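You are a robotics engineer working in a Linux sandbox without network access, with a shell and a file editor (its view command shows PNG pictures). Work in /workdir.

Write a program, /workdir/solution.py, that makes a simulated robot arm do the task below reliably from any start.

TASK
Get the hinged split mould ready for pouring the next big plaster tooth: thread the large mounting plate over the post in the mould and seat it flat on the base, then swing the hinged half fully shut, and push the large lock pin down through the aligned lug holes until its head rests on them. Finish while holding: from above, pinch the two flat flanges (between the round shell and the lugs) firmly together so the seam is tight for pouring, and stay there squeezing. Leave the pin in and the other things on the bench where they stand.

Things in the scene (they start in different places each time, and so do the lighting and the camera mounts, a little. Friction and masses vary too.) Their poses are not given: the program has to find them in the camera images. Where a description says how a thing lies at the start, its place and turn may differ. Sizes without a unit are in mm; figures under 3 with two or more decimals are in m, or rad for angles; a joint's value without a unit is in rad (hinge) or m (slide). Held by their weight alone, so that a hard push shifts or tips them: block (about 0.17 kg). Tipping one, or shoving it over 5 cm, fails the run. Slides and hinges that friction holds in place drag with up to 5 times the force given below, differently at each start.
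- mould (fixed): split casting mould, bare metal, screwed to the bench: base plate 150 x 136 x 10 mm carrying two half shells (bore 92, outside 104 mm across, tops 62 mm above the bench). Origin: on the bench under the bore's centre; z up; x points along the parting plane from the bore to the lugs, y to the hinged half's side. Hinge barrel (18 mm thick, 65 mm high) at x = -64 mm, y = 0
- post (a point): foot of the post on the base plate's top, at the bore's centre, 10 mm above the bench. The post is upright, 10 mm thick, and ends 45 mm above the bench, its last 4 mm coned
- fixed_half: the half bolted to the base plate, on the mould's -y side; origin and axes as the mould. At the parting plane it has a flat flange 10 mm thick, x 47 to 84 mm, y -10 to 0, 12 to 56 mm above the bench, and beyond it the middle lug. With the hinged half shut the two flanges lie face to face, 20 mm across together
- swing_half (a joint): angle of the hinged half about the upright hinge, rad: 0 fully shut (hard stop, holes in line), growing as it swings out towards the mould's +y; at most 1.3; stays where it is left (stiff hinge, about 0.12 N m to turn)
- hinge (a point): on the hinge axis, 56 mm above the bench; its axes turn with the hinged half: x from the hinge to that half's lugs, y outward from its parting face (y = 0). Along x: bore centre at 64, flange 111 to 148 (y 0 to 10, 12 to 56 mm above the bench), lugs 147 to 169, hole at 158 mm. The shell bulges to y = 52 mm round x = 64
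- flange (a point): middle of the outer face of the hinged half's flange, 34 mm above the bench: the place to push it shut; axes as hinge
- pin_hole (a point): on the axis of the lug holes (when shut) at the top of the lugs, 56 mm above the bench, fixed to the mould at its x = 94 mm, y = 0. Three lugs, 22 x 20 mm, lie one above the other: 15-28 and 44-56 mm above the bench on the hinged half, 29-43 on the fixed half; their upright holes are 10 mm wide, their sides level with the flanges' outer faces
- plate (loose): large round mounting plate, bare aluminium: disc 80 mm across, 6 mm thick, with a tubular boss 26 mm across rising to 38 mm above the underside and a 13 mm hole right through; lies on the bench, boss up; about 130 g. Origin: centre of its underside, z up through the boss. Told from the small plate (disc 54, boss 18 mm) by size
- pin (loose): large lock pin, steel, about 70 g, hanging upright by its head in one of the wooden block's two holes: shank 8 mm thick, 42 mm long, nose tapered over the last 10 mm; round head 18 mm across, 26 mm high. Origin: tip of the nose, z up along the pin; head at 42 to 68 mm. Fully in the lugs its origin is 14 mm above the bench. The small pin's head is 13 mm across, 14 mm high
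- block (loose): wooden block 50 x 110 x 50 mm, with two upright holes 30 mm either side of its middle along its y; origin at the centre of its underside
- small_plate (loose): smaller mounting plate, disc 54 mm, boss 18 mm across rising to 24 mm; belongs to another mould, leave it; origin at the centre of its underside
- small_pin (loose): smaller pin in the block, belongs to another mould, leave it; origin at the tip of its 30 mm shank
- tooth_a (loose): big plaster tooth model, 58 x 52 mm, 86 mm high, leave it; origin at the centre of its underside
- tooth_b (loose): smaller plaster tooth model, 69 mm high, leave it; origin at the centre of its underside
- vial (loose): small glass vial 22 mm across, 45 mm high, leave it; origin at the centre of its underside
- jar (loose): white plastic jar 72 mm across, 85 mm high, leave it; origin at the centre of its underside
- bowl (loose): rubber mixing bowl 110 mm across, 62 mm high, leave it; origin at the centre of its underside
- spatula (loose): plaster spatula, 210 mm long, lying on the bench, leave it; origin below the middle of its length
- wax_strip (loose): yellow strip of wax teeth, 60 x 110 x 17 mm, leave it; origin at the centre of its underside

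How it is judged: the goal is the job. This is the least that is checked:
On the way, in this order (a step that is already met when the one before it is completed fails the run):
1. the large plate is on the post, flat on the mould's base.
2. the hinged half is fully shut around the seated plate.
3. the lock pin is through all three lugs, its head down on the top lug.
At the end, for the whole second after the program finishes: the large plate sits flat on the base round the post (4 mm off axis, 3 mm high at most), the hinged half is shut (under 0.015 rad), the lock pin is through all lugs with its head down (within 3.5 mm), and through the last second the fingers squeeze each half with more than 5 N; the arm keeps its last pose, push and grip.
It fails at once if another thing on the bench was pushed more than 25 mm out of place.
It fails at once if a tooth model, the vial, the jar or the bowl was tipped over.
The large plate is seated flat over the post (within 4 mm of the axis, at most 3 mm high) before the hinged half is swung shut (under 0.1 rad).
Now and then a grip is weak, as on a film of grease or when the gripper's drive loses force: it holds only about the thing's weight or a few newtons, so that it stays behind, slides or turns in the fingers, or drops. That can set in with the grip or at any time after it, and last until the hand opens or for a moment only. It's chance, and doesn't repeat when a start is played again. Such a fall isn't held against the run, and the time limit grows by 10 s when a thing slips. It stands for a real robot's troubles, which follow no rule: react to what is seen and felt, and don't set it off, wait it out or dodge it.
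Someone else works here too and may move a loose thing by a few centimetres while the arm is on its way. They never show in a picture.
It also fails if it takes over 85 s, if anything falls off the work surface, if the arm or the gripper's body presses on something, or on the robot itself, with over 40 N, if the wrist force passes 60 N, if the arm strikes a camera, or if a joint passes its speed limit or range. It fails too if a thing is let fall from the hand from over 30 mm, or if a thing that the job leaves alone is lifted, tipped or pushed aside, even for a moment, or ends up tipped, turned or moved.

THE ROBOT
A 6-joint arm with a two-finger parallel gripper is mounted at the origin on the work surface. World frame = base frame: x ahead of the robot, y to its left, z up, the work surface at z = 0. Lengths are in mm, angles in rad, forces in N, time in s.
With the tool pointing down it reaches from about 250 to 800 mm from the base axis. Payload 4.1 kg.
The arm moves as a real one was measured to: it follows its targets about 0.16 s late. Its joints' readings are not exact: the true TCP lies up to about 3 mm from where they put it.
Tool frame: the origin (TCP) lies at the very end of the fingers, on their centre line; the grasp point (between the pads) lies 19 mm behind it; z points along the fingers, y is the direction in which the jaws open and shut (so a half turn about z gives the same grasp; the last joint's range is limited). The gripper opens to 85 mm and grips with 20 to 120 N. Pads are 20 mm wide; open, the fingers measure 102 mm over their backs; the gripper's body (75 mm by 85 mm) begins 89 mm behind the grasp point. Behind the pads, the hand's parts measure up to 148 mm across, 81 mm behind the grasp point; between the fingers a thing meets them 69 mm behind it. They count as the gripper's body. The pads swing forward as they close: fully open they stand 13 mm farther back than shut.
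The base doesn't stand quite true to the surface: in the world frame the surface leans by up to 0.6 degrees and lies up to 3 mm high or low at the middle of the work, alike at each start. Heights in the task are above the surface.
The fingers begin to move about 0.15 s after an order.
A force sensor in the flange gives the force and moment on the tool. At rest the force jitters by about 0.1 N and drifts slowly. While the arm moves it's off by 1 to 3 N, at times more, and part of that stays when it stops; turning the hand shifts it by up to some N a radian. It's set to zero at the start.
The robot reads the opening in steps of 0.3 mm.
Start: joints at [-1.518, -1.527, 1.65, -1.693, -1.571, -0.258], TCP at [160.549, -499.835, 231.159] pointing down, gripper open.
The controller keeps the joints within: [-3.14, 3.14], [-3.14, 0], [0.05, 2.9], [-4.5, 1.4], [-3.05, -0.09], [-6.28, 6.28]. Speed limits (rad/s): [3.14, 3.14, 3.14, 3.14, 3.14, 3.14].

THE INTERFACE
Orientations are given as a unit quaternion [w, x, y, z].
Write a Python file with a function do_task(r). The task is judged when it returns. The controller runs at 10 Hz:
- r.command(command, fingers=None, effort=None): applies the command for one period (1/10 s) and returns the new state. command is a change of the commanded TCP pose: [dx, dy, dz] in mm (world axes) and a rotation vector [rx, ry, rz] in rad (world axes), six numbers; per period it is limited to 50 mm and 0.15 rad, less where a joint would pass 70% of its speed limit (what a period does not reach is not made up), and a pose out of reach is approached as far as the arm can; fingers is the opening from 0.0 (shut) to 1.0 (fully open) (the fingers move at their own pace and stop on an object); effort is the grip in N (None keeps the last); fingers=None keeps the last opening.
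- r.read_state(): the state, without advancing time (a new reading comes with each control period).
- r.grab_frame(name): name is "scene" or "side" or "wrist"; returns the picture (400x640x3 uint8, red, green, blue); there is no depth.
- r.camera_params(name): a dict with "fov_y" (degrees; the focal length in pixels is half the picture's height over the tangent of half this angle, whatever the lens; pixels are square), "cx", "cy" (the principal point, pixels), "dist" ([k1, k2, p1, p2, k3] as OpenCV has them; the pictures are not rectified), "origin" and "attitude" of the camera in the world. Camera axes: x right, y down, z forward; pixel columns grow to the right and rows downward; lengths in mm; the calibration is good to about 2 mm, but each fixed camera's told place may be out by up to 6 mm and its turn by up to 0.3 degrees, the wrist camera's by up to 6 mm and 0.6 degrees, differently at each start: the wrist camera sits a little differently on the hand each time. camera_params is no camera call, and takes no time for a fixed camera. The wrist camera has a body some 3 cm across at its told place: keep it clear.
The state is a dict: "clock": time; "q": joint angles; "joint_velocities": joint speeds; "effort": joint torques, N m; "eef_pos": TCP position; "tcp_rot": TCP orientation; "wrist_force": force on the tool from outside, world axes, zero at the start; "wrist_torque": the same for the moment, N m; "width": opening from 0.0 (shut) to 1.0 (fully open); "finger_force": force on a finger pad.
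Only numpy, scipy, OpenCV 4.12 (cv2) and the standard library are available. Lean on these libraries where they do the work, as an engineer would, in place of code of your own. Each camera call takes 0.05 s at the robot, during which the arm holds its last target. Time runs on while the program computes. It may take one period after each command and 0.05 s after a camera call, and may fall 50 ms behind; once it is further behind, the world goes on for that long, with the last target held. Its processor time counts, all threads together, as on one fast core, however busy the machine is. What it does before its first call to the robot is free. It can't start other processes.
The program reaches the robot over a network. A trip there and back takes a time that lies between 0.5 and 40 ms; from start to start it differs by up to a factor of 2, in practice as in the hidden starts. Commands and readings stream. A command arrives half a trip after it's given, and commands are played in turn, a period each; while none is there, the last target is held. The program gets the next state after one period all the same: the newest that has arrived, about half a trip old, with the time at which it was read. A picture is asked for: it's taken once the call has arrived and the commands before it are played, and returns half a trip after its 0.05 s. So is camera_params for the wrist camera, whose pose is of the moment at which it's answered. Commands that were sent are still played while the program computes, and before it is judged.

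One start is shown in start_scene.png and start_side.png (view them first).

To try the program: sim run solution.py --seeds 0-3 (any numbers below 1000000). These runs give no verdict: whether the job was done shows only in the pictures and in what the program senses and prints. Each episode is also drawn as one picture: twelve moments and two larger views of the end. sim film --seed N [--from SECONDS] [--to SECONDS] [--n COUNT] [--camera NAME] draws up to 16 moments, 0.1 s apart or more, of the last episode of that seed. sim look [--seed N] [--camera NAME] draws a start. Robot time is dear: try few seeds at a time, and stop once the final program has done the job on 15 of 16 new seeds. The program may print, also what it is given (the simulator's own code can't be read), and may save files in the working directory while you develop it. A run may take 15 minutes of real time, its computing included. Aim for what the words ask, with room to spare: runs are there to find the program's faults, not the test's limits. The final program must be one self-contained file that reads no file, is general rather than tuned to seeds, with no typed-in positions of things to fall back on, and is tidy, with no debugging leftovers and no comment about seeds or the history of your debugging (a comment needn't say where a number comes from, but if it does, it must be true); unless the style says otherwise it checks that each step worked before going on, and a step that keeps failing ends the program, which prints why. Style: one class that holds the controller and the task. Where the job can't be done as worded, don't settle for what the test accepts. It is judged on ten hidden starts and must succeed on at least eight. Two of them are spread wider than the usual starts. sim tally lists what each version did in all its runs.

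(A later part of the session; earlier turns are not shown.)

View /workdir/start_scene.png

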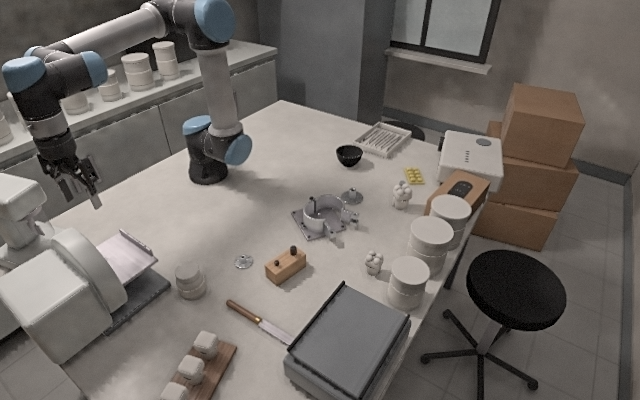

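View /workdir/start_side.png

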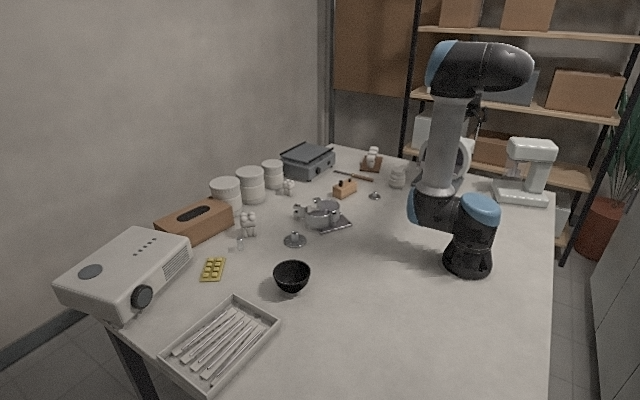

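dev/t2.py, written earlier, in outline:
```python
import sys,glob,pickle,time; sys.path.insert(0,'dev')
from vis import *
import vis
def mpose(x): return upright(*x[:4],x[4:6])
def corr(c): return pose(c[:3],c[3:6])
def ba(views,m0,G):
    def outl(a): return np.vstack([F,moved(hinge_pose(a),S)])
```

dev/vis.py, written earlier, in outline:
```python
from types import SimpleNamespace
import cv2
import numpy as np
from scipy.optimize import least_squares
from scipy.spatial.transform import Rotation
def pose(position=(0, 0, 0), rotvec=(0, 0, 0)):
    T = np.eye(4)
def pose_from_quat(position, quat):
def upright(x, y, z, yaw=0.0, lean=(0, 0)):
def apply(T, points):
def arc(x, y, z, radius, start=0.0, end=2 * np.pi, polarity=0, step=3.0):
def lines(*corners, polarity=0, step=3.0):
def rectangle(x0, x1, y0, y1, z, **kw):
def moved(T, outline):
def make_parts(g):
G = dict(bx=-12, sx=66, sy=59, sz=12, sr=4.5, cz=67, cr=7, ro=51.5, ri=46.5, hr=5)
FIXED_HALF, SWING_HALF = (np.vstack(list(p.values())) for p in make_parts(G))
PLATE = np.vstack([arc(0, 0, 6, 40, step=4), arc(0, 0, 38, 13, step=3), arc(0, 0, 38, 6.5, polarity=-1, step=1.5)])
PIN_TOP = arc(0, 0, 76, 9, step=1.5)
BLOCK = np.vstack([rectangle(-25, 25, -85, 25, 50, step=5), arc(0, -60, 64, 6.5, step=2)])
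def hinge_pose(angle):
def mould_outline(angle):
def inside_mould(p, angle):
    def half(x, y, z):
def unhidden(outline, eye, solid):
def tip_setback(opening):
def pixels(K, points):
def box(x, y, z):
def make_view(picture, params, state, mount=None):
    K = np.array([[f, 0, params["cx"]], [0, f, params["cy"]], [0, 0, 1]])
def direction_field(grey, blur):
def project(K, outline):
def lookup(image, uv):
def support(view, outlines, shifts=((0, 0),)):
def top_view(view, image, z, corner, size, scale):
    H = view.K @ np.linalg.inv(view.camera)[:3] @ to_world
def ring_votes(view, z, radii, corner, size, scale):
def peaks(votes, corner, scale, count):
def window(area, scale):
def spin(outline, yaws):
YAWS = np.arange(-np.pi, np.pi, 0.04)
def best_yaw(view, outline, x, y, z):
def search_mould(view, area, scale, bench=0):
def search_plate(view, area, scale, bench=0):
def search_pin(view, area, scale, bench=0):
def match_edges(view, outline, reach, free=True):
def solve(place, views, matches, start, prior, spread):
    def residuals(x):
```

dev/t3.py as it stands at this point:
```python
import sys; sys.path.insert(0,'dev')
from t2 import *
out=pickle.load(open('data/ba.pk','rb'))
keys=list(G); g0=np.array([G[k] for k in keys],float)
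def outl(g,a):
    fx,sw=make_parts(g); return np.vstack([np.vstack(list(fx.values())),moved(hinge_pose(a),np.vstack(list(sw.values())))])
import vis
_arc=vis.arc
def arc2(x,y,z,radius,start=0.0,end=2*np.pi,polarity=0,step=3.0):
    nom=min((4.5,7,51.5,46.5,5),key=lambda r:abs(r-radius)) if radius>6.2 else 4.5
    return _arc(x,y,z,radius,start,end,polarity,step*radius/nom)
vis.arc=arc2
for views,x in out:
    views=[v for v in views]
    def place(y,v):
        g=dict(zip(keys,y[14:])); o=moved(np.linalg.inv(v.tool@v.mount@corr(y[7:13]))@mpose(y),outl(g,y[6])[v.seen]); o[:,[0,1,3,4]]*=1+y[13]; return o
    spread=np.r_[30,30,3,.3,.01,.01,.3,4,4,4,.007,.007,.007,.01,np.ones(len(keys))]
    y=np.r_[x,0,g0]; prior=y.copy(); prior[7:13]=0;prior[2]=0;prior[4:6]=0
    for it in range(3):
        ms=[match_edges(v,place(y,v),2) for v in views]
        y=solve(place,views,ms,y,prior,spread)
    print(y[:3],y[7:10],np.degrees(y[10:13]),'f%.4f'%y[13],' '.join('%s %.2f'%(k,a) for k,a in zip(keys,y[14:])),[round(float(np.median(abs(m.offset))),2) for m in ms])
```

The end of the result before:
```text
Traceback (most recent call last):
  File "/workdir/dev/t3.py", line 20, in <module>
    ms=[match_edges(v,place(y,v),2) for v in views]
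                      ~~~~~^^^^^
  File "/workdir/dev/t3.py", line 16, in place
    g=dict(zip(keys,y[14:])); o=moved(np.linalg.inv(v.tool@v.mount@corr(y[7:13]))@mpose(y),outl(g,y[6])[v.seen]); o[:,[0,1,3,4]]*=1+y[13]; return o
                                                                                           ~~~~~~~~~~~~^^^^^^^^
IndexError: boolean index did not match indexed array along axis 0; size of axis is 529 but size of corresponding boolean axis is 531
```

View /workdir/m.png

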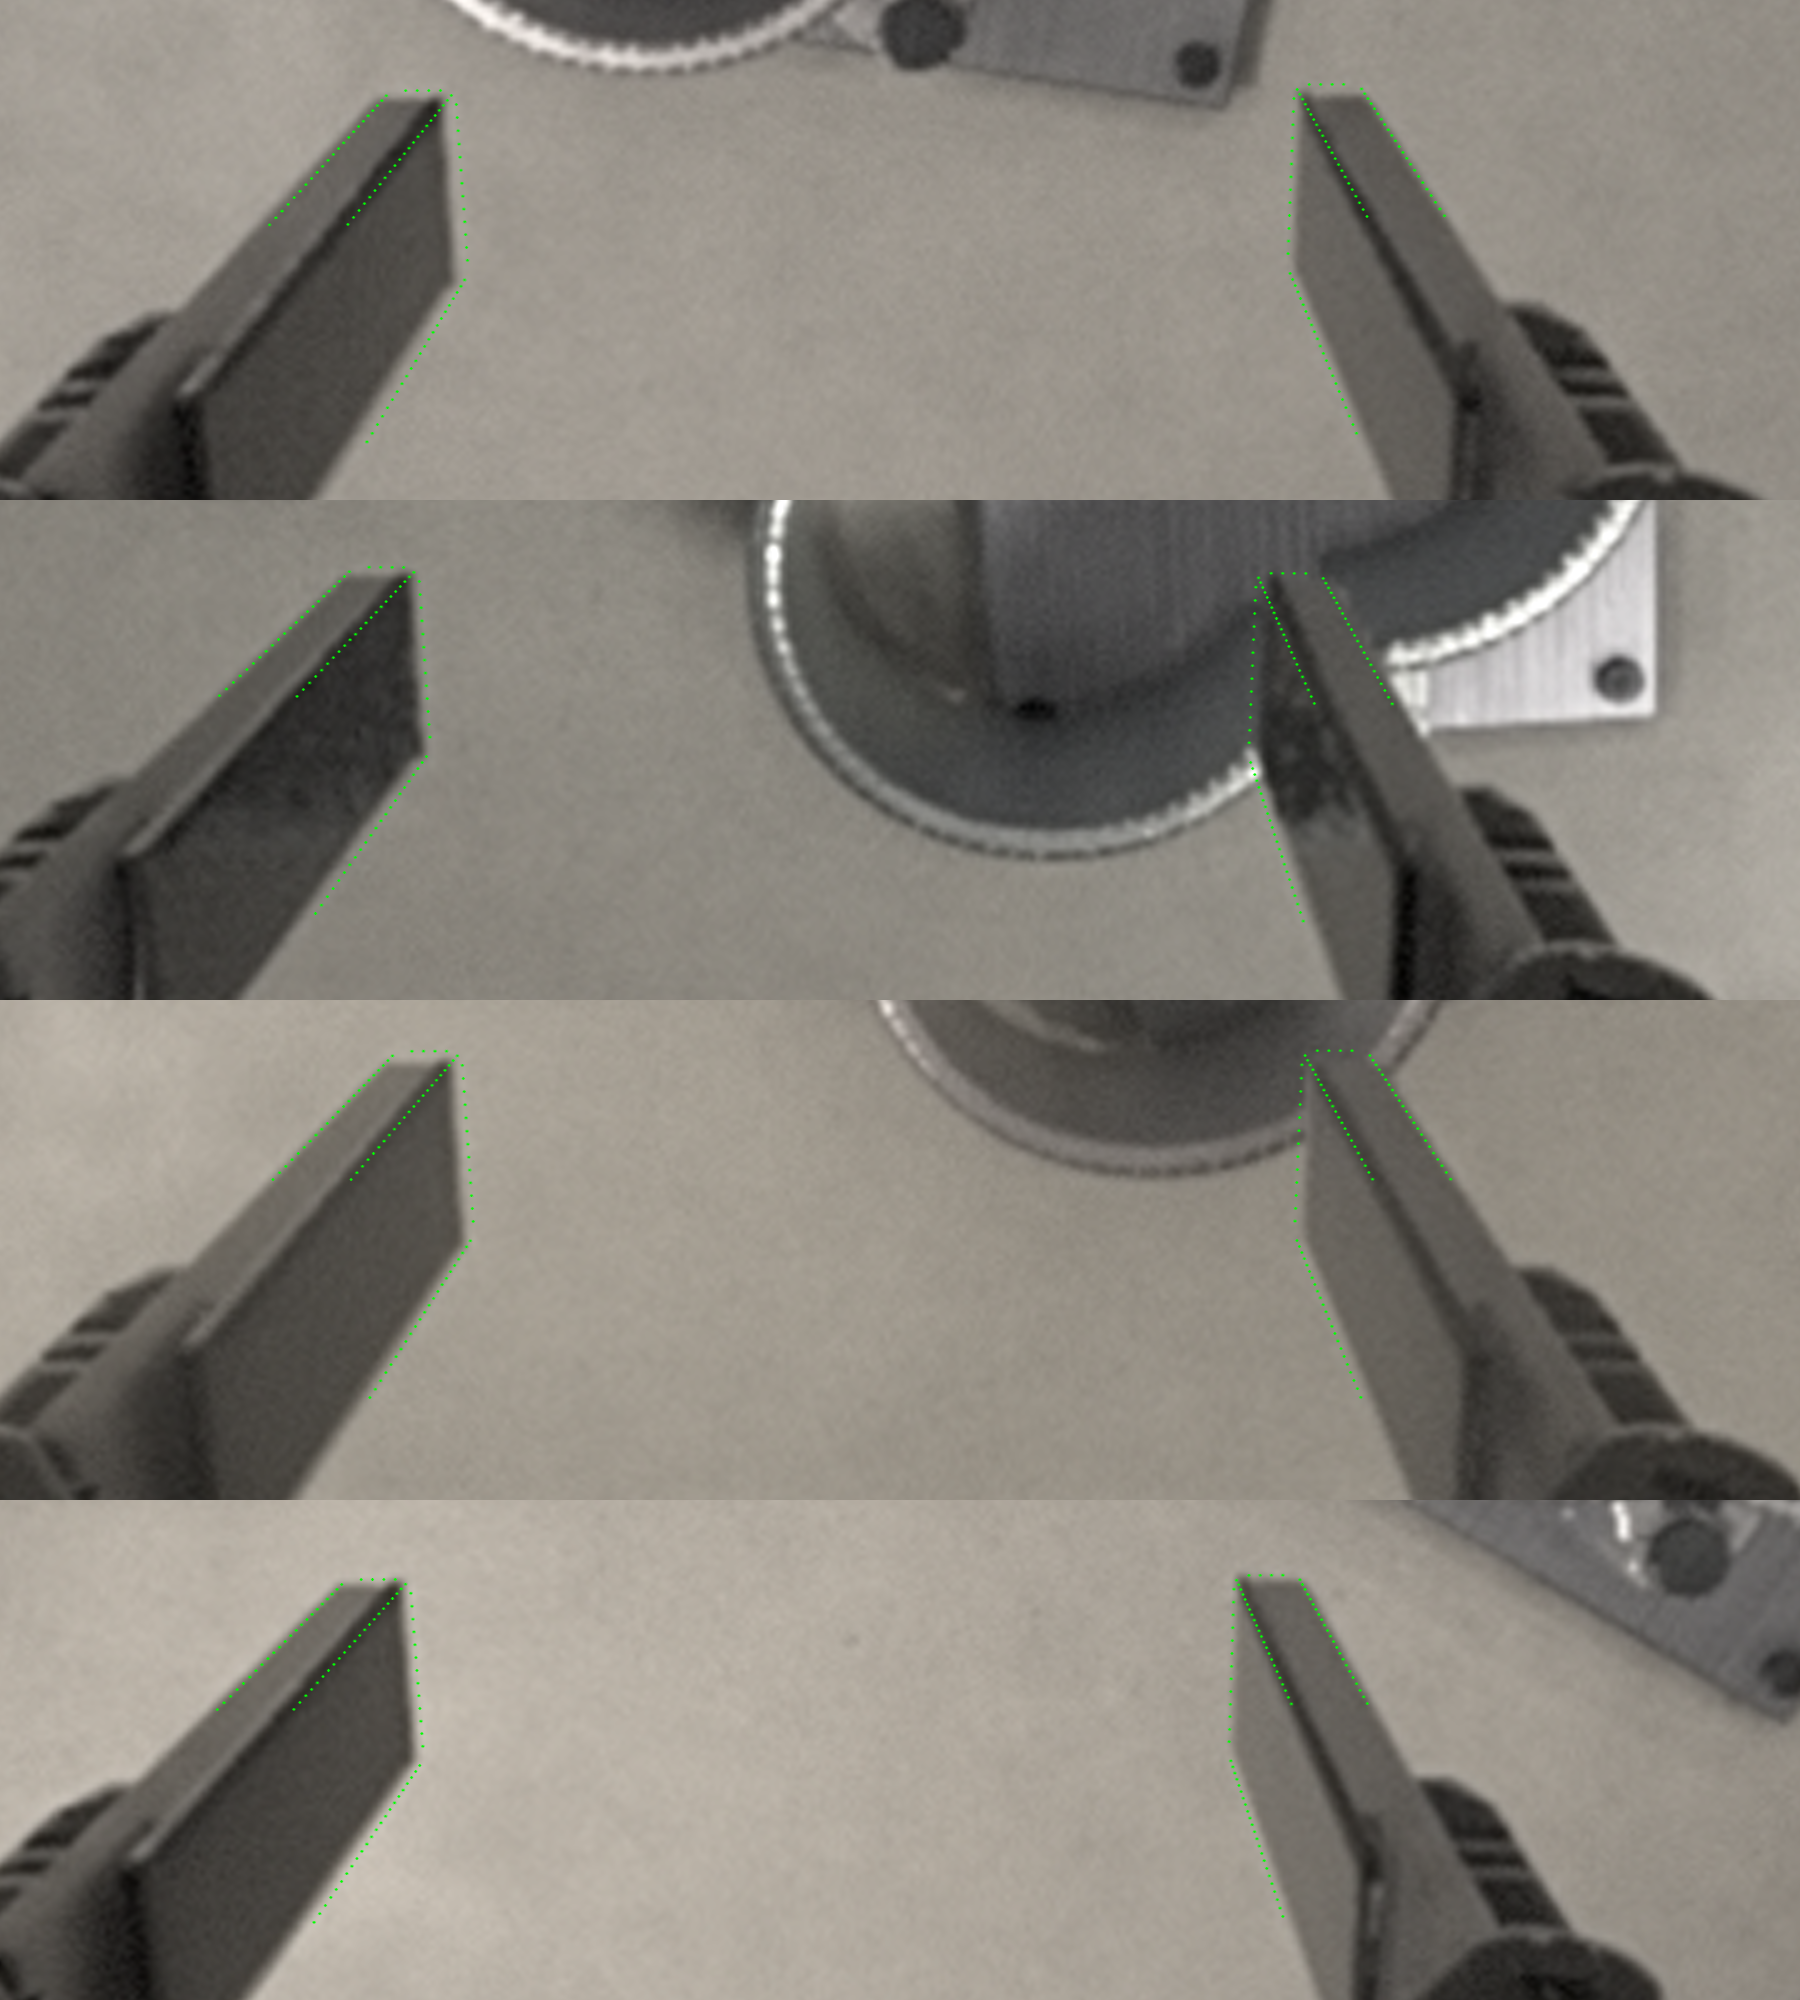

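```bash
cd /workdir; cat > dev/t3.py <<'E'
import sys; sys.path.insert(0,'dev')
from t2 import *
import vis
out=pickle.load(open('data/ba.pk','rb'))
G.update(fi=43,fo=49,fn=9.8,ff=-9.8,fz=-13,bl=75,bw=68)
keys=list(G); g0=np.array([G[k] for k in keys],float)
def A(x,y,z,r,n,a0=0,a1=2*np.pi,pol=0): return arc(x,y,z,r,a0,a1,pol,step=r*(a1-a0)/(n+.5))
def L(cs,n): return np.vstack([lines(a,b,step=np.linalg.norm(np.subtract(a,b))/(n+.5)) for a,b in zip(cs[:-1],cs[1:])])
def outl(g,a):
    x0,x1,w=g['bx']-g['bl'],g['bx']+g['bl'],g['bw']
    F=[L([(x0,-w,10),(x1,-w,10),(x1,w,10),(x0,w,10),(x0,-w,10)],24)]+[A(g['bx']+sx*g['sx'],sy*g['sy'],g['sz'],g['sr'],14) for sx in(-1,1) for sy in(-1,1)]
    F+=[A(-64,0,g['cz'],g['cr'],28),A(0,0,62,g['ro'],45,np.pi+.1,2*np.pi-.1,1),A(0,0,62,g['ri'],45,np.pi+.1,2*np.pi-.1,-1),lines((53, -10, 56), (84, -10, 56), (84, 0, 56), (53, 0, 56), step=2),lines((85, -10, 43), (105, -10, 43), (105, 10, 43), (84, 10, 43), step=2),A(94,0,43,g['hr'],16)]
    S=[A(64,0,62,g['ro'],45,.1,np.pi-.1,1),A(64,0,62,g['ri'],45,.1,np.pi-.1,-1),lines((117, 0, 56), (147, 0, 56), (147, -10, 56), (169, -10, 56), (169, 10, 56), (117, 10, 56), step=2),A(158,0,56,g['hr'],16)]
    return np.vstack(F+[moved(hinge_pose(a),np.vstack(S))])
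def fing(g):
    z=g['fz']; return np.vstack([np.vstack([L([(g['fn'],s*g['fo'],z-30),(g['fn'],s*g['fo'],z)],12),L([(g['fn'],s*g['fo'],z),(g['fn'],s*g['fi'],z)],5),L([(g['fn'],s*g['fi'],z),(g['ff'],s*g['fi'],z),(g['ff'],s*g['fi'],z-30)],12)]) for s in (-1,1)])
res=[]
for views,x in out:
    for v in views: v.seen=unhidden(outl(G,x[6]),apply(np.linalg.inv(mpose(x)),v.camera[:3,3]),lambda p:inside_mould(p,x[6])); v.f=False
    fv=[SimpleNamespace(**{**vars(v),'f':True}) for v in views if v.opening>80][:2]
    views=views+fv
    def place(y,v):
        g=dict(zip(keys,y[14:]))
        if v.f: o=moved(np.linalg.inv(v.mount@corr(y[7:13])),fing(g))
        else: o=moved(np.linalg.inv(v.tool@v.mount@corr(y[7:13]))@mpose(y),outl(g,y[6])[v.seen])
        o[:,[0,1,3,4]]*=1+y[13]; return o
    spread=np.r_[30,30,3,.3,.01,.01,.3,4,4,4,.007,.007,.007,.005,np.ones(len(keys))]
    spread[14+keys.index('fz')]=.01
    y=np.r_[x,0,g0]; prior=y.copy(); prior[7:13]=0;prior[2]=0;prior[4:6]=0
    for it in range(3):
        ms=[match_edges(v,place(y,v),3 if v.f and it==0 else 2,free=not v.f) for v in views]
        y=solve(place,views,ms,y,prior,spread)
    res.append(y[13:])
    print(y[:3],y[7:10],np.degrees(y[10:13]),'f%.4f'%y[13],' '.join('%s %.1f'%(k,a) for k,a in zip(keys,y[14:])),[round(float(np.median(abs(m.offset))),2) for m in ms])
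print(' '.join('%s %.3f+-%.3f'%(k,a,b) for k,a,b in zip(['f']+keys,np.mean(res,0),np.std(res,0))))
E
python3 dev/t3.py
```

```text
[517.67  78.05  -1.57] [-3.23 -3.33  1.54] [0.03 0.45 0.23] f0.0004 bx -11.8 sx 65.2 sy 59.1 sz 12.1 sr 4.7 cz 64.5 cr 6.7 ro 50.9 ri 47.0 hr 5.7 fi 43.0 fo 49.5 fn 9.8 ff -9.2 fz -13.0 bl 74.4 bw 67.2 [0.33, 0.38, 0.34, 0.42, 0.37, 0.4, 0.23, 0.2]
[531.96 -18.39  -1.56] [ 2.08 -1.53  2.66] [-0.01 -0.21 -0.42] f-0.0038 bx -11.8 sx 65.2 sy 59.1 sz 12.4 sr 4.5 cz 65.1 cr 6.4 ro 50.6 ri 47.0 hr 5.3 fi 42.8 fo 49.5 fn 9.5 ff -9.4 fz -13.0 bl 74.3 bw 67.0 [0.41, 0.24, 0.34, 0.39, 0.17, 0.27]
[575.52 -12.8   -0.86] [-2.55 -0.97  2.02] [-0.43 -0.08 -0.02] f-0.0018 bx -12.0 sx 64.8 sy 59.0 sz 12.4 sr 4.7 cz 65.4 cr 7.0 ro 51.0 ri 46.8 hr 5.4 fi 43.2 fo 49.8 fn 9.3 ff -9.8 fz -13.0 bl 75.3 bw 67.5 [0.31, 0.31, 0.36, 0.3, 0.15, 0.2]
[ 554.74 -111.34   -1.9 ] [ 2.9  -2.49 -3.39] [-0.14  0.27  0.18] f-0.0008 bx -12.0 sx 64.7 sy 58.9 sz 12.6 sr 4.6 cz 64.7 cr 7.0 ro 50.8 ri 46.7 hr 5.5 fi 43.1 fo 49.8 fn 9.3 ff -9.9 fz -13.0 bl 74.6 bw 66.4 [0.31, 0.3, 0.5, 0.51, 0.07, 0.16]
[622.6   48.11  -2.43] [ 2.06 -0.81  3.7 ] [ 0.07 -0.19  0.24] f-0.0062 bx -12.5 sx 64.9 sy 59.0 sz 12.6 sr 4.7 cz 65.2 cr 6.5 ro 50.8 ri 46.7 hr 5.5 fi 42.7 fo 49.6 fn 10.3 ff -8.6 fz -13.0 bl 74.0 bw 67.1 [0.3, 0.35, 0.35, 0.38, 0.11, 0.23]
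[536.12  86.84  -1.55] [-0.38  0.79  3.34] [-0.06  0.27 -0.14] f0.0025 bx -13.1 sx 65.6 sy 59.1 sz 11.7 sr 4.5 cz 65.0 cr 6.9 ro 51.2 ri 46.8 hr 5.6 fi 43.2 fo 49.8 fn 9.6 ff -9.2 fz -13.0 bl 74.7 bw 67.7 [0.38, 0.31, 0.39, 0.41, 0.19, 0.2]
[ 593.65 -123.31   -2.72] [-0.82 -3.87 -2.71] [ 0.02 -0.44 -0.25] f-0.0025 bx -12.2 sx 64.8 sy 59.2 sz 13.5 sr 4.6 cz 66.4 cr 6.5 ro 51.0 ri 47.0 hr 5.1 fi 43.1 fo 49.8 fn 9.7 ff -9.5 fz -13.0 bl 74.5 bw 66.7 [0.43, 0.36, 0.37, 0.18, 0.12, 0.18]
f -0.002+-0.003 bx -12.195+-0.432 sx 65.032+-0.276 sy 59.049+-0.075 sz 12.471+-0.522 sr 4.599+-0.070 cz 65.189+-0.583 cr 6.709+-0.236 ro 50.905+-0.178 ri 46.855+-0.135 hr 5.431+-0.192 fi 43.026+-0.170 fo 49.674+-0.132 fn 9.658+-0.326 ff -9.380+-0.395 fz -13.000+-0.000 bl 74.528+-0.368 bw 67.083+-0.393
```

```bash
cd /workdir; cat > solution.py <<'E'
"""Get the split mould ready for pouring: seat the plate, shut the mould, pin it, pinch the seam."""
from types import SimpleNamespace

import cv2
import numpy as np
from scipy.optimize import least_squares
from scipy.spatial.transform import Rotation

cv2.setNumThreads(1)
inv, norm = np.linalg.inv, np.linalg.norm


def pose(position=(0, 0, 0), rotvec=(0, 0, 0)):
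    T = np.eye(4)
    T[:3, :3] = cv2.Rodrigues(np.array(rotvec, float))[0]
    T[:3, 3] = position
    return T

def pose_from_quat(position, quat):
    return pose(position, Rotation.from_quat(quat, scalar_first=True).as_rotvec())

def upright(x, y, z, yaw=0.0, lean=(0, 0)):
    return pose((x, y, z), (*lean, 0)) @ pose(rotvec=(0, 0, yaw))

def hand_down(x, y, z, yaw=0.0):
    return upright(x, y, z, yaw) @ np.diag([1.0, -1, -1, 1])

def shifted(T, offset):
    return pose(offset) @ T

def heading(T):
    return np.arctan2(T[1, 0], T[0, 0])

def turn_between(A, B):
    return Rotation.from_matrix(B[:3, :3] @ A[:3, :3].T).as_rotvec()

def apply(T, points):
    return np.asarray(points, float) @ T[:3, :3].T + T[:3, 3]

def arc(x, y, z, radius, start=0.0, end=2 * np.pi, polarity=0, step=3.0):
    n = max(12, int(radius * (end - start) / step))
    a = start + (np.arange(n) + 0.5) * (end - start) / n
    o = np.zeros(n)
    return np.c_[x + radius * np.cos(a), y + radius * np.sin(a), o + z, -np.sin(a), np.cos(a), o, o + polarity]

def lines(*corners, step=2.0):
    rows = []
    for a, b in zip(np.array(corners[:-1], float), np.array(corners[1:], float)):
        length = norm(b - a)
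        t = (b - a) / length
        rows += [[*(a + s * t), *t, 0] for s in np.linspace(1.5, length - 1.5, max(2, int(length / step)))]
    return np.array(rows)

def rectangle(x0, x1, y0, y1, z, step):
    return lines((x0, y0, z), (x1, y0, z), (x1, y1, z), (x0, y1, z), (x0, y0, z), step=step)

def rim(x, start):
    return np.vstack([arc(x, 0, 62, radius, start + 0.1, start + np.pi - 0.1, polarity)
                      for radius, polarity in ((51, 1), (47, -1))])

def moved(T, outline):
    return np.concatenate([apply(T, outline[..., :3]), outline[..., 3:6] @ T[:3, :3].T, outline[..., 6:]], axis=-1)

FIXED_HALF = np.vstack([
    rectangle(-86.5, 62.5, -67.2, 67.2, 10, step=6),
    *(arc(x, y, 12.5, 4.6, step=2) for x in (-77, 53) for y in (-59, 59)),
    arc(-64, 0, 65.2, 6.7, step=1.5),
    rim(0, np.pi),
    lines((53, -10, 56), (84, -10, 56), (84, 0, 56), (53, 0, 56)),
    lines((85, -10, 43), (105, -10, 43), (105, 10, 43), (84, 10, 43)),
    arc(94, 0, 43, 5.4, step=2)])
SWING_HALF = np.vstack([
    rim(64, 0),
    lines((117, 0, 56), (147, 0, 56), (147, -10, 56), (169, -10, 56), (169, 10, 56), (117, 10, 56)),
    arc(158, 0, 56, 5.4, step=2)])
OPEN_PADS = np.vstack([
    lines((9.5, s * 49.7, -43), (9.5, s * 49.7, -13), (9.5, s * 43, -13), (-9.5, s * 43, -13), (-9.5, s * 43, -43), step=1.2)
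    for s in (-1, 1)])
PLATE = np.vstack([arc(0, 0, 6, 39.7, step=4), arc(0, 0, 38, 12.7, step=3), arc(0, 0, 38, 6.7, polarity=-1, step=1.2)])
PIN_TOP = arc(0, 0, 68, 8.8, step=1.2)
BLOCK = np.vstack([rectangle(-25, 25, -85, 25, 50, step=5), arc(0, -60, 64, 6.4, step=2)])

def hinge_pose(angle):
    return upright(-64, 0, 0, angle)

def mould_outline(angle):
    return np.vstack([FIXED_HALF, moved(hinge_pose(angle), SWING_HALF)])

def inside_mould(points, angle):
    def half(x, y, z):
        shell = (np.abs(np.hypot(x, y) - 49) < 2.5) & (y > 0) & (z < 61)
        return shell | ((x > 47) & (x < 84) & (np.abs(y - 5) < 4.5) & (z < 55))
    x, y, z = np.moveaxis(points, -1, 0)
    u, v, _ = np.moveaxis(apply(inv(hinge_pose(angle)), points), -1, 0)
    lugs = (np.abs(u - 158) < 11.5) & (np.abs(v) < 10.5) & (z < 55)
    barrel = (np.hypot(x + 64, y) < 9) & (z < 63)
    return half(x, -y, z) | half(u - 64, v, z) | lugs | barrel

def unhidden(outline, eye, solid):
    p = outline[:, None, :3]
    ray = (eye - p) / norm(eye - p, axis=-1, keepdims=True)
    return ~solid(p + ray * np.arange(2.0, 75.0, 3.0)[:, None]).any(axis=1)

def tip_setback(opening):
    return 57.0 * (0.995 - np.sqrt(1 - (opening / 114.0 - 0.1) ** 2))

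def pixels(K, points):
    return points[..., :2] / points[..., 2:] * K[0, 0] + K[:2, 2]

def make_view(picture, lens, tool, mount, opening):
    rgb = cv2.remap(picture, *lens.maps, cv2.INTER_CUBIC, borderMode=cv2.BORDER_REPLICATE).astype(np.float32)
    free = np.zeros(picture.shape[:2], np.uint8)
    free[3:295, 3:-3] = 1
    y, z = opening / 2, -tip_setback(opening)
    for s in (-1, 1):
        for extents in (((-11, 11), (s * y, s * (y + 8.5)), (z + 1, z - 45)),
                        ((-15, 15), (s * (y - 1), s * (y + 18)), (z - 38, z - 70))):
            corners = apply(inv(mount), np.reshape(np.meshgrid(*extents), (3, -1)).T)
            cv2.fillConvexPoly(free, cv2.convexHull(pixels(lens.K, corners).astype(np.int32)), 0)
    grey = cv2.GaussianBlur(cv2.cvtColor(rgb, cv2.COLOR_RGB2GRAY), (0, 0), 0.6)
    return SimpleNamespace(K=lens.K, rgb=rgb, grey=grey, free=free, tool=tool, camera=tool @ mount,
                           field=direction_field(grey, 1.0) * free[..., None])

def direction_field(grey, blur):
    gx, gy = (cv2.Sobel(grey, cv2.CV_32F, *d, scale=1 / 8) for d in ((1, 0), (0, 1)))
    power = gx * gx + gy * gy + 9.0
    return cv2.GaussianBlur(cv2.merge([(gy * gy - gx * gx) / power, -2 * gx * gy / power]), (0, 0), blur)

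def project(K, outline):
    uv = pixels(K, outline[..., :3])
    t = pixels(K, outline[..., :3] + outline[..., 3:6]) - uv
    return uv, t / norm(t, axis=-1, keepdims=True)

def lookup(image, uv):
    col = np.clip(np.rint(uv[..., 0]).astype(int), 0, image.shape[1] - 1)
    row = np.clip(np.rint(uv[..., 1]).astype(int), 0, image.shape[0] - 1)
    return image[row, col]

def agreement(field, uv, t):
    f = lookup(field, uv)
    return (f[..., 0] * (t[..., 0] ** 2 - t[..., 1] ** 2) + f[..., 1] * 2 * t[..., 0] * t[..., 1]).mean(axis=-1)

def support(view, outlines):
    return agreement(view.field, *project(view.K, moved(inv(view.camera), np.asarray(outlines))))

def best_shift(field, K, outline, reach):
    uv, t = project(K, outline)
    shifts = np.mgrid[-reach:reach + 1, -reach:reach + 1].reshape(2, -1).T
    return shifts[agreement(field, uv + shifts[:, None], t).argmax()]

def top_view(view, image, z, corner, size, scale):
    to_world = np.array([[scale, 0, corner[0]], [0, scale, corner[1]], [0, 0, z], [0, 0, 1]])
    H = view.K @ inv(view.camera)[:3] @ to_world
    return cv2.warpPerspective(image, H, size, flags=cv2.INTER_LINEAR | cv2.WARP_INVERSE_MAP)

def ring_votes(view, z, radii, corner, size, scale):
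    field = direction_field(top_view(view, view.grey, z, corner, size, scale), 0.8)
    free = cv2.erode(top_view(view, view.free, z, corner, size, scale), np.ones((3, 3)))
    n = int(max(radii) / scale) + 2
    y, x = np.mgrid[-n:n + 1, -n:n + 1] * scale
    band = sum(np.maximum(0, 1 - np.abs(np.hypot(x, y) - r) / scale) for r in radii)
    twice = 2 * np.arctan2(y, x)
    return sum(cv2.filter2D(field[..., i] * free, -1, -band * wave(twice) / band.sum(), borderType=cv2.BORDER_CONSTANT)
               for i, wave in enumerate((np.cos, np.sin)))

def peaks(votes, corner, scale, count):
    rows, cols = np.nonzero((votes == cv2.dilate(votes, np.ones((9, 9)))) & (votes > 0))
    best = np.argsort(-votes[rows, cols])[:count]
    return [(votes[rows[i], cols[i]], corner[0] + cols[i] * scale, corner[1] + rows[i] * scale) for i in best]

def window(centre, half_size, scale):
    return np.subtract(centre[:2], half_size), tuple(int(2 * h / scale) for h in half_size), scale

YAWS = np.arange(-np.pi, np.pi, 0.04)
ANGLES = np.arange(0, 1.33, 0.02)
FIXED_TURNS = np.array([moved(upright(0, 0, 0, yaw), FIXED_HALF[::2]) for yaw in YAWS])
BLOCK_TURNS = np.array([moved(upright(0, 0, 0, yaw), BLOCK) for yaw in YAWS])
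SWING_TURNS = np.array([moved(hinge_pose(angle), SWING_HALF[::2]) for angle in ANGLES])

def best_turn(view, turns, values, T):
    scores = support(view, moved(T, turns))
    return scores.max(), values[scores.argmax()]

def search_mould(view, area):
    found = []
    for _, x, y in peaks(ring_votes(view, 62, (47, 51), *area), area[0], area[2], 6):
        fixed, yaw = best_turn(view, FIXED_TURNS, YAWS, upright(x, y, 0))
        swing, angle = best_turn(view, SWING_TURNS, ANGLES, upright(x, y, 0, yaw))
        found.append(((fixed + swing) / 2, x, y, yaw, angle))
    return found

def search_plate(view, area, floor):
    disc = ring_votes(view, floor + 6, (39.7,), *area)
    bore = cv2.dilate(ring_votes(view, floor + 38, (6.7,), *area), np.ones((3, 3)))
    return peaks(np.sqrt(np.maximum(disc, 0) * np.maximum(bore, 0)), area[0], area[2], 3)

def search_pin(view, area, floor):
    red, green, blue = cv2.split(view.rgb)
    wood = np.clip(np.minimum(red - green, red - blue) / (red + 10) / 0.08 - 1, 0, 1)
    n = int(40 / area[2])
    on_wood = np.minimum(1, 2 * cv2.blur(top_view(view, wood, floor + 50, *area), (n, n)))
    found = []
    for head, x, y in peaks(ring_votes(view, floor + 76, (8.8,), *area) * on_wood, area[0], area[2], 4):
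        block, yaw = best_turn(view, BLOCK_TURNS, YAWS, upright(x, y, floor))
        found.append((np.sqrt(head * max(block, 0)), x, y, yaw))
    return found

def match_edges(view, outline, reach):
    uv, t = project(view.K, outline)
    normal = np.c_[t[:, 1], -t[:, 0]]
    offsets = np.arange(-reach - 1, reach + 1.01, 0.5)
    grid = uv[:, None] + offsets[:, None] * normal[:, None]
    profile = np.mean([cv2.remap(view.grey, (grid + s * t[:, None]).astype(np.float32), None, cv2.INTER_LINEAR)
                       for s in (-1.2, 0, 1.2)], axis=0)
    slope = profile[:, 2:] - profile[:, :-2]
    slope = np.where(outline[:, 6:] == 0, np.abs(slope), slope * outline[:, 6:])
    left, mid, right, offsets = slope[:, :-2], slope[:, 1:-1], slope[:, 2:], offsets[2:-2]
    merit = ((mid >= left) & (mid > right) & (mid > 2)) * np.sqrt(np.abs(mid)) * np.exp(-(offsets / reach) ** 2)
    in_sight = lookup(view.free, uv) > 0
    keep = np.nonzero(merit.any(axis=1) & in_sight)[0]
    k = merit[keep].argmax(axis=1)
    left, mid, right = left[keep, k], mid[keep, k], right[keep, k]
    offset = offsets[k] + 0.25 * (left - right) / (left - 2 * mid + right)
    weight = mid / (mid + 6)
    return SimpleNamespace(index=keep, uv=uv[keep] + offset[:, None] * normal[keep], normal=normal[keep], weight=weight,
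                           quality=weight[np.abs(offset) < 1].sum() / max(in_sight.sum(), len(uv) / 3))

def solve(terms, matches, start, prior, spread):
    def residuals(x):
        parts = [(x - prior) / spread]
        for (view, place), m in zip(terms, matches):
            e = ((pixels(view.K, place(x)[m.index, :3]) - m.uv) * m.normal).sum(axis=1)
            parts.append(m.weight * np.sign(e) * np.sqrt(np.log1p((e / 0.6) ** 2)))
        return np.concatenate(parts)
    return least_squares(residuals, start, x_scale=spread, method="lm", max_nfev=8 * len(start), xtol=1e-4, ftol=1e-3).x

def fit(terms, start, spread, reaches=(4, 2.5, 2), prior=None):
    x = np.array(start, float)
    prior = x if prior is None else prior
    for reach in reaches:
        x = solve(terms, [match_edges(view, place(x), reach) for view, place in terms], x, prior, np.array(spread, float))
    return x, [match_edges(view, place(x), 2).quality for view, place in terms]

def mould_pose(x):
    return upright(*x[:4], x[4:6])

def mould_term(view, guess):
    """x: place (3), yaw, lean (2), hinge angle, and optionally a correction to the camera's mount (6)."""
    eye = apply(inv(mould_pose(guess)), view.camera[:3, 3])
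    seen = unhidden(mould_outline(guess[6]), eye, lambda p: inside_mould(p, guess[6]))
    def place(x):
        camera = view.camera @ pose(x[7:10], x[10:]) if len(x) > 7 else view.camera
        return moved(inv(camera) @ mould_pose(x), mould_outline(x[6])[seen])
    return view, place

def calibrate(views, guess, mount):
    prior = np.r_[guess, np.zeros(6)]
    spread = np.array([30, 30, 4, 0.3, 0.01, 0.01, 0.3, 4, 4, 4, 0.007, 0.007, 0.007])
    terms = [mould_term(view, guess) for view in views]
    for view in views[-2:]:
        whole = SimpleNamespace(K=view.K, grey=view.grey, free=np.ones_like(view.free), field=direction_field(view.grey, 1.0))
        terms.append((whole, lambda x: moved(inv(mount @ pose(x[7:10], x[10:])), OPEN_PADS)))
    matches = []
    for view, place in terms:
        du, dv = best_shift(view.field, view.K, place(prior)[::2], 18) / view.K[0, 0]
        alone, _ = fit([(view, place)], np.r_[prior[:10], dv, -du, 0], 4 * spread, (4, 2.5), prior)
        matches.append(match_edges(view, place(alone), 2))
    return fit(terms, solve(terms, matches, prior, prior, spread), spread, (2, 2), prior)

WORK_AREA = window((540, 0), (270, 500), 1.5)
CLEAR = 100.0
PLATE_GRIP, PIN_GRIP = 13.0, 46.0

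class MouldJob:
    def __init__(self, robot):
        self.robot = robot
        self.state = robot.read_state()
        self.goal = self.tool()
        params = robot.camera_params("wrist")
        f = 200 / np.tan(np.radians(params["fov_y"]) / 2)
        K = np.array([[f, 0, params["cx"]], [0, f, params["cy"]], [0, 0, 1]])
        self.lens = SimpleNamespace(K=K, maps=cv2.initUndistortRectifyMap(K, params["dist"], None, K, (640, 400), cv2.CV_32FC1))
        self.mount = inv(self.goal) @ pose_from_quat(params["origin"], params["attitude"])
        self.zero = np.zeros(3)

    def say(self, *a):
        print(f"{self.state['clock']:5.1f}", *[np.round(x, 3) if not isinstance(x, str) else x for x in a])

    def tool(self):
        return pose_from_quat(self.state["eef_pos"], self.state["tcp_rot"])

    def opening(self):
        return 85.0 * self.state["width"]

    def force(self):
        return self.state["wrist_force"] - self.zero

    def step(self, target=None, opening=None, effort=None):
        target = self.goal if target is None else target
        change = np.r_[target[:3, 3] - self.goal[:3, 3], turn_between(self.goal, target)]
        self.state = self.robot.command(change, None if opening is None else opening / 85.0, effort)
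        self.goal = target

    def move(self, target, speed=350.0, opening=None, stop=None):
        start = self.goal
        shift, turn = target[:3, 3] - start[:3, 3], turn_between(start, target)
        count = int(15 * max(norm(shift) / speed, norm(turn) / 1.3)) + 2
        for u in np.arange(1, count + 1) / count:
            u = u * u * (3 - 2 * u)
            waypoint = pose(rotvec=u * turn) @ start
            waypoint[:3, 3] = start[:3, 3] + u * shift
            self.step(waypoint, opening)
            if stop and stop():
                return False
        return True

    def settle(self):
        for _ in range(8):
            self.step()
            if norm(self.state["eef_pos"] - self.goal[:3, 3]) < 0.25 and norm(turn_between(self.tool(), self.goal)) < 0.002:
                return
        self.say("unsettled", self.state["eef_pos"] - self.goal[:3, 3])

    def tare(self):
        readings = []
        for _ in range(2):
            self.step()
            readings.append(self.state["wrist_force"])
        self.zero = np.mean(readings, axis=0)

    def fingers(self, opening, effort=None):
        self.step(opening=opening, effort=effort)
        self.step()
        self.step()
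        for _ in range(15):
            before = self.opening()
            self.step()
            if abs(self.opening() - before) < 0.2:
                return

    def look(self):
        self.settle()
        picture = self.robot.grab_frame("wrist")
        self.step()
        return make_view(picture, self.lens, self.tool(), self.mount, self.opening())

    def camera_over(self, point, z, yaw):
        hand = hand_down(point[0], point[1], z, yaw)
        return hand @ pose((10 - self.mount[0, 3], -self.mount[1, 3], 0))

    def survey(self):
        views = []
        for y in (-200, 200):
            self.move(hand_down(520, y, 400), 450, opening=0)
            views.append(self.look())
        score, x, y, yaw, angle = max(found for view in views for found in search_mould(view, WORK_AREA))
        self.say("mould", score, x, y, yaw, angle)
        guess = np.array([x, y, 0, yaw, 0, 0, angle])
        middle = apply(mould_pose(guess), (10, 30 * angle, 0))
        for turn in (0.7, -0.5):
            self.move(self.camera_over(middle, 150, yaw + turn), opening=85)
            views.append(self.look())
        x, quality = calibrate(views, guess, self.mount)
        self.say("calibrated", x, quality)
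        self.mould_fit, self.mould, self.angle = x[:7], mould_pose(x), x[6]
        self.mount = self.mount @ pose(x[7:10], x[10:])
        for view in views:
            view.camera = view.tool @ self.mount
        self.floor = x[2]
        self.plates = sorted((found for view in views[:2] for found in search_plate(view, WORK_AREA, self.floor)), reverse=True)
        self.pins = sorted((found for view in views[:2] for found in search_pin(view, WORK_AREA, self.floor)), reverse=True)
        self.say(self.plates[:3], self.pins[:3])

    def find_plate(self, near):
        view = self.look()
        score, x, y = max(search_plate(view, window(near, (90, 90), 1.0), self.floor))
        p, q = fit([(view, lambda p: moved(inv(view.camera) @ upright(*p), PLATE))], (x, y, self.floor), (10, 10, 2))
        self.say("plate", score, p, q)
        return p

    def find_pin(self, near):
        view = self.look()
        score, x, y, yaw = max(search_pin(view, window(near, (90, 90), 1.0), self.floor))
        def place(p):
            return moved(inv(view.camera), np.vstack([moved(upright(*p[:4]), BLOCK), moved(upright(p[0] + p[4], p[1] + p[5], p[2] + 8), PIN_TOP)]))
        p, q = fit([(view, place)], (x, y, self.floor, yaw, 0, 0), (10, 10, 2, 0.1, 1, 1))
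        self.say("pin", score, p, q)
        return p[:3] + (p[4], p[5], 8)

    def press_down(self, z_end, speed=15.0, limit=10.0):
        self.tare()
        while self.goal[2, 3] > z_end:
            f = self.force()
            if f[2] > limit:
                break
            give = 0.03 * (f[:2] - np.clip(f[:2], -3, 3))
            self.step(shifted(self.goal, (*give, -speed / 10)))
        for _ in range(3):
            self.step()
        self.say("pressed", self.state["eef_pos"], self.goal[:3, 3], self.force())

    def run(self):
        self.survey()
        yaw = heading(self.mould)
        p = self.plates[0][1:]
        self.move(hand_down(p[0] - 30, p[1], 110, 0), opening=55)
        p = self.find_plate(p)
        self.move(hand_down(p[0], p[1], p[2] + 48, 0))
        p = self.find_plate(p)
        self.move(hand_down(p[0], p[1], p[2] + PLATE_GRIP, 0), 80)
        self.find_plate(p)
        self.fingers(0, 60)
        self.say("grip", self.opening(), self.state["finger_force"])
        self.look()
        self.move(shifted(self.goal, (0, 0, CLEAR)), 200)
        self.look()
        self.move(self.mould @ hand_down(0, 0, CLEAR + PLATE_GRIP, -yaw), 250)
        self.move(self.mould @ hand_down(0, 0, 49 + PLATE_GRIP, -yaw), 150)
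        self.look()
        self.press_down(self.floor + 10 + PLATE_GRIP + 4, 20)
        self.press_down(self.floor + 10 + PLATE_GRIP - 3, 5, 5)
        self.fingers(42)
        self.move(shifted(self.goal, (0, 0, 80)), 200)
        self.look()

        def pusher(angle, z=42):
            return self.mould @ hinge_pose(angle) @ hand_down(136, 17, z)
        self.move(pusher(self.angle + 0.08, 100), opening=0)
        self.look()
        self.move(pusher(self.angle + 0.08), 100)
        self.settle()
        self.tare()
        for a in np.linspace(self.angle + 0.08, 0.04, int((self.angle + 0.04) / 0.05) + 1)[1:]:
            self.step(pusher(a))
        self.settle()
        self.tare()
        while a > -0.04 and norm(self.force()) < 12:
            a -= 0.005
            self.step(pusher(a))
        self.say("shut", a, self.force())
        self.step()
        self.move(pusher(0.04))
        self.move(self.mould @ hand_down(20, 0, 115), 200, opening=None)
        self.step(opening=85)
        self.fingers(85)
        view = self.look()
        x, q = fit([mould_term(view, np.r_[self.mould_fit[:6], 0])], np.r_[self.mould_fit[:6], 0], (1, 1, 1, 0.005, 0.002, 0.002, 0.05))
        self.say("mould", x, q)

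        p = self.pins[0][1:3]
        self.move(hand_down(p[0] - 30, p[1], 140, yaw), opening=45)
        p = self.find_pin(p)
        self.move(hand_down(p[0], p[1], p[2] + 78, yaw))
        p = self.find_pin(p)
        self.move(hand_down(p[0], p[1], p[2] + PIN_GRIP, yaw), 80)
        self.look()
        self.fingers(0, 60)
        self.say("grip", self.opening(), self.state["finger_force"])
        self.look()
        self.move(shifted(self.goal, (0, 0, CLEAR - 8)), 150)
        self.look()
        self.move(self.mould @ hand_down(94, 0, CLEAR + PIN_GRIP), 250)
        self.move(self.mould @ hand_down(94, 0, 60 + PIN_GRIP), 150)
        self.look()
        self.press_down(self.floor + 14 + PIN_GRIP + 4, 20)
        self.press_down(self.floor + 14 + PIN_GRIP - 3, 5, 5)
        self.fingers(40)
        self.move(self.mould @ hand_down(94, 0, 90), 150)
        self.look()
        self.fingers(0)
        self.press_down(self.floor + 78, 5, 5)
        self.move(self.mould @ hand_down(94, 0, 92), 150)
        self.move(self.mould @ hand_down(67, 0, 92), 150, opening=42)
        self.look()
        self.move(self.mould @ hand_down(67, 0, 24), 100)
        self.settle()
        self.tare()
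        self.fingers(0, 80)
        for _ in range(10):
            self.step()
        self.say("pinch", self.opening(), self.state["finger_force"], self.force())
        self.look()


def do_task(r):
    MouldJob(r).run()
E
cat > dev/mkrec.py <<'E'
import sys
src=open('solution.py').read()
extra=open(sys.argv[1]).read() if len(sys.argv)>1 else ''
open('dev/rec.py','w').write(src+'\n'+extra+'''
import pickle, os
class Rec:
    def __init__(s,r): s.r=r; s.log=[]; s.shots=[]; s.job=None
    def command(s,c,f=None,e=None):
        st=s.r.command(c,f,e); s.log.append((st,np.array(c),f,e)); return st
    def read_state(s): return s.r.read_state()
    def camera_params(s,n): s.p=s.r.camera_params(n); return s.p
    def grab_frame(s,n):
        im=s.r.grab_frame(n); s.shots.append((im,len(s.log))); return im
def do_task(r):
    np.set_printoptions(suppress=True,linewidth=200,precision=2)
    rec=Rec(r); job=MouldJob(rec); told=job.mount.copy()
    try: job.run()
    finally:
        name="data/r_%d_%d.pkl"%(len([f for f in os.listdir("data") if f.startswith("r_")]),int(rec.p["fov_y"]*1000))
        print(name)
        pickle.dump(dict(log=rec.log,shots=rec.shots,params=rec.p,told=told,mount=job.mount,mould=getattr(job,"mould",None)),open(name,"wb"))
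''')
E
python3 dev/mkrec.py; time sim run dev/rec.py --seeds 0
```

```text
seed 0: ran (57.98 s, 0.43 s of it while the program computed)
  peaks (forces smoothed over 0.04 s; joint_speed as a share of its limit): {'wrist_N': 48.85, 'joint_speed': 0.41}
  printed:
      4.4 mould 0.625 516.0 79.0 -0.182 1.0
      8.4 calibrated [517.95  78.    -1.17  -0.18   0.     0.01   0.99  -3.15  -2.96   1.22   0.     0.01   0.  ] [0.78 0.7  0.66 0.64 0.78 0.79]
      8.4 [[   0.73  603.    260.5 ]
     [   0.39  594.   -221.  ]
     [   0.35  643.5   415.  ]] [[   0.47  619.5  -264.5    -2.7 ]
     [   0.47  594.   -213.5     0.46]
     [   0.41  594.   -197.      0.38]]
     10.2 plate 0.81 [601.48 259.06  -3.52] [0.64]
     11.2 plate 0.681 [601.06 258.82  -2.89] [0.56]
     12.5 plate 0.537 [600.89 258.62  -2.11] [0.5]
     13.0 grip 22.379 60.509
     13.8 unsettled [0.33 0.06 0.46]
     20.2 pressed [518.42  77.86  24.83] [518.54  77.85  24.83] [1.11 0.49 1.25]
     21.7 pressed [518.75  77.81  20.68] [518.54  77.85  19.83] [-10.04   0.47  20.45]
     29.5 unsettled [ 0.17  0.5  -0.01]
     31.0 shut -0.025 [ 4.19 11.94 -1.61]
     33.3 mould [517.59  77.95  -0.9   -0.17   0.     0.01  -0.  ] [0.63]
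     35.4 pin 0.538 [ 620.2  -265.39   -0.95   -2.68    0.58   -0.5 ] [0.55]
     36.4 pin 0.354 [ 620.7  -265.27   -0.3    -2.68    0.87   -0.3 ] [0.47]
     38.1 grip 13.078 62.046
     38.9 unsettled [ 0.18 -0.12  0.37]
     46.4 pressed [611.74  61.21  62.13] [611.53  61.28  61.92] [ 2.44 -0.47  0.04]
     47.3 pressed [612.17  61.2   61.09] [611.53  61.28  59.92] [-4.32  0.71 13.64]
     51.3 pressed [611.8   61.28  81.35] [611.34  61.32  80.42] [-2.22  0.09 10.87]
     55.7 pinch 16.275 80.513 [-5.22 -1.32  7.92]
     56.5 unsettled [ 0.01 -0.23  0.41]
    data/r_0_57432.pkl
seed 0 drawn, picture: /workdir/pics/film_9_0.png
1 run

real	2m2.750s
user	0m0.034s
sys	0m0.011s
```

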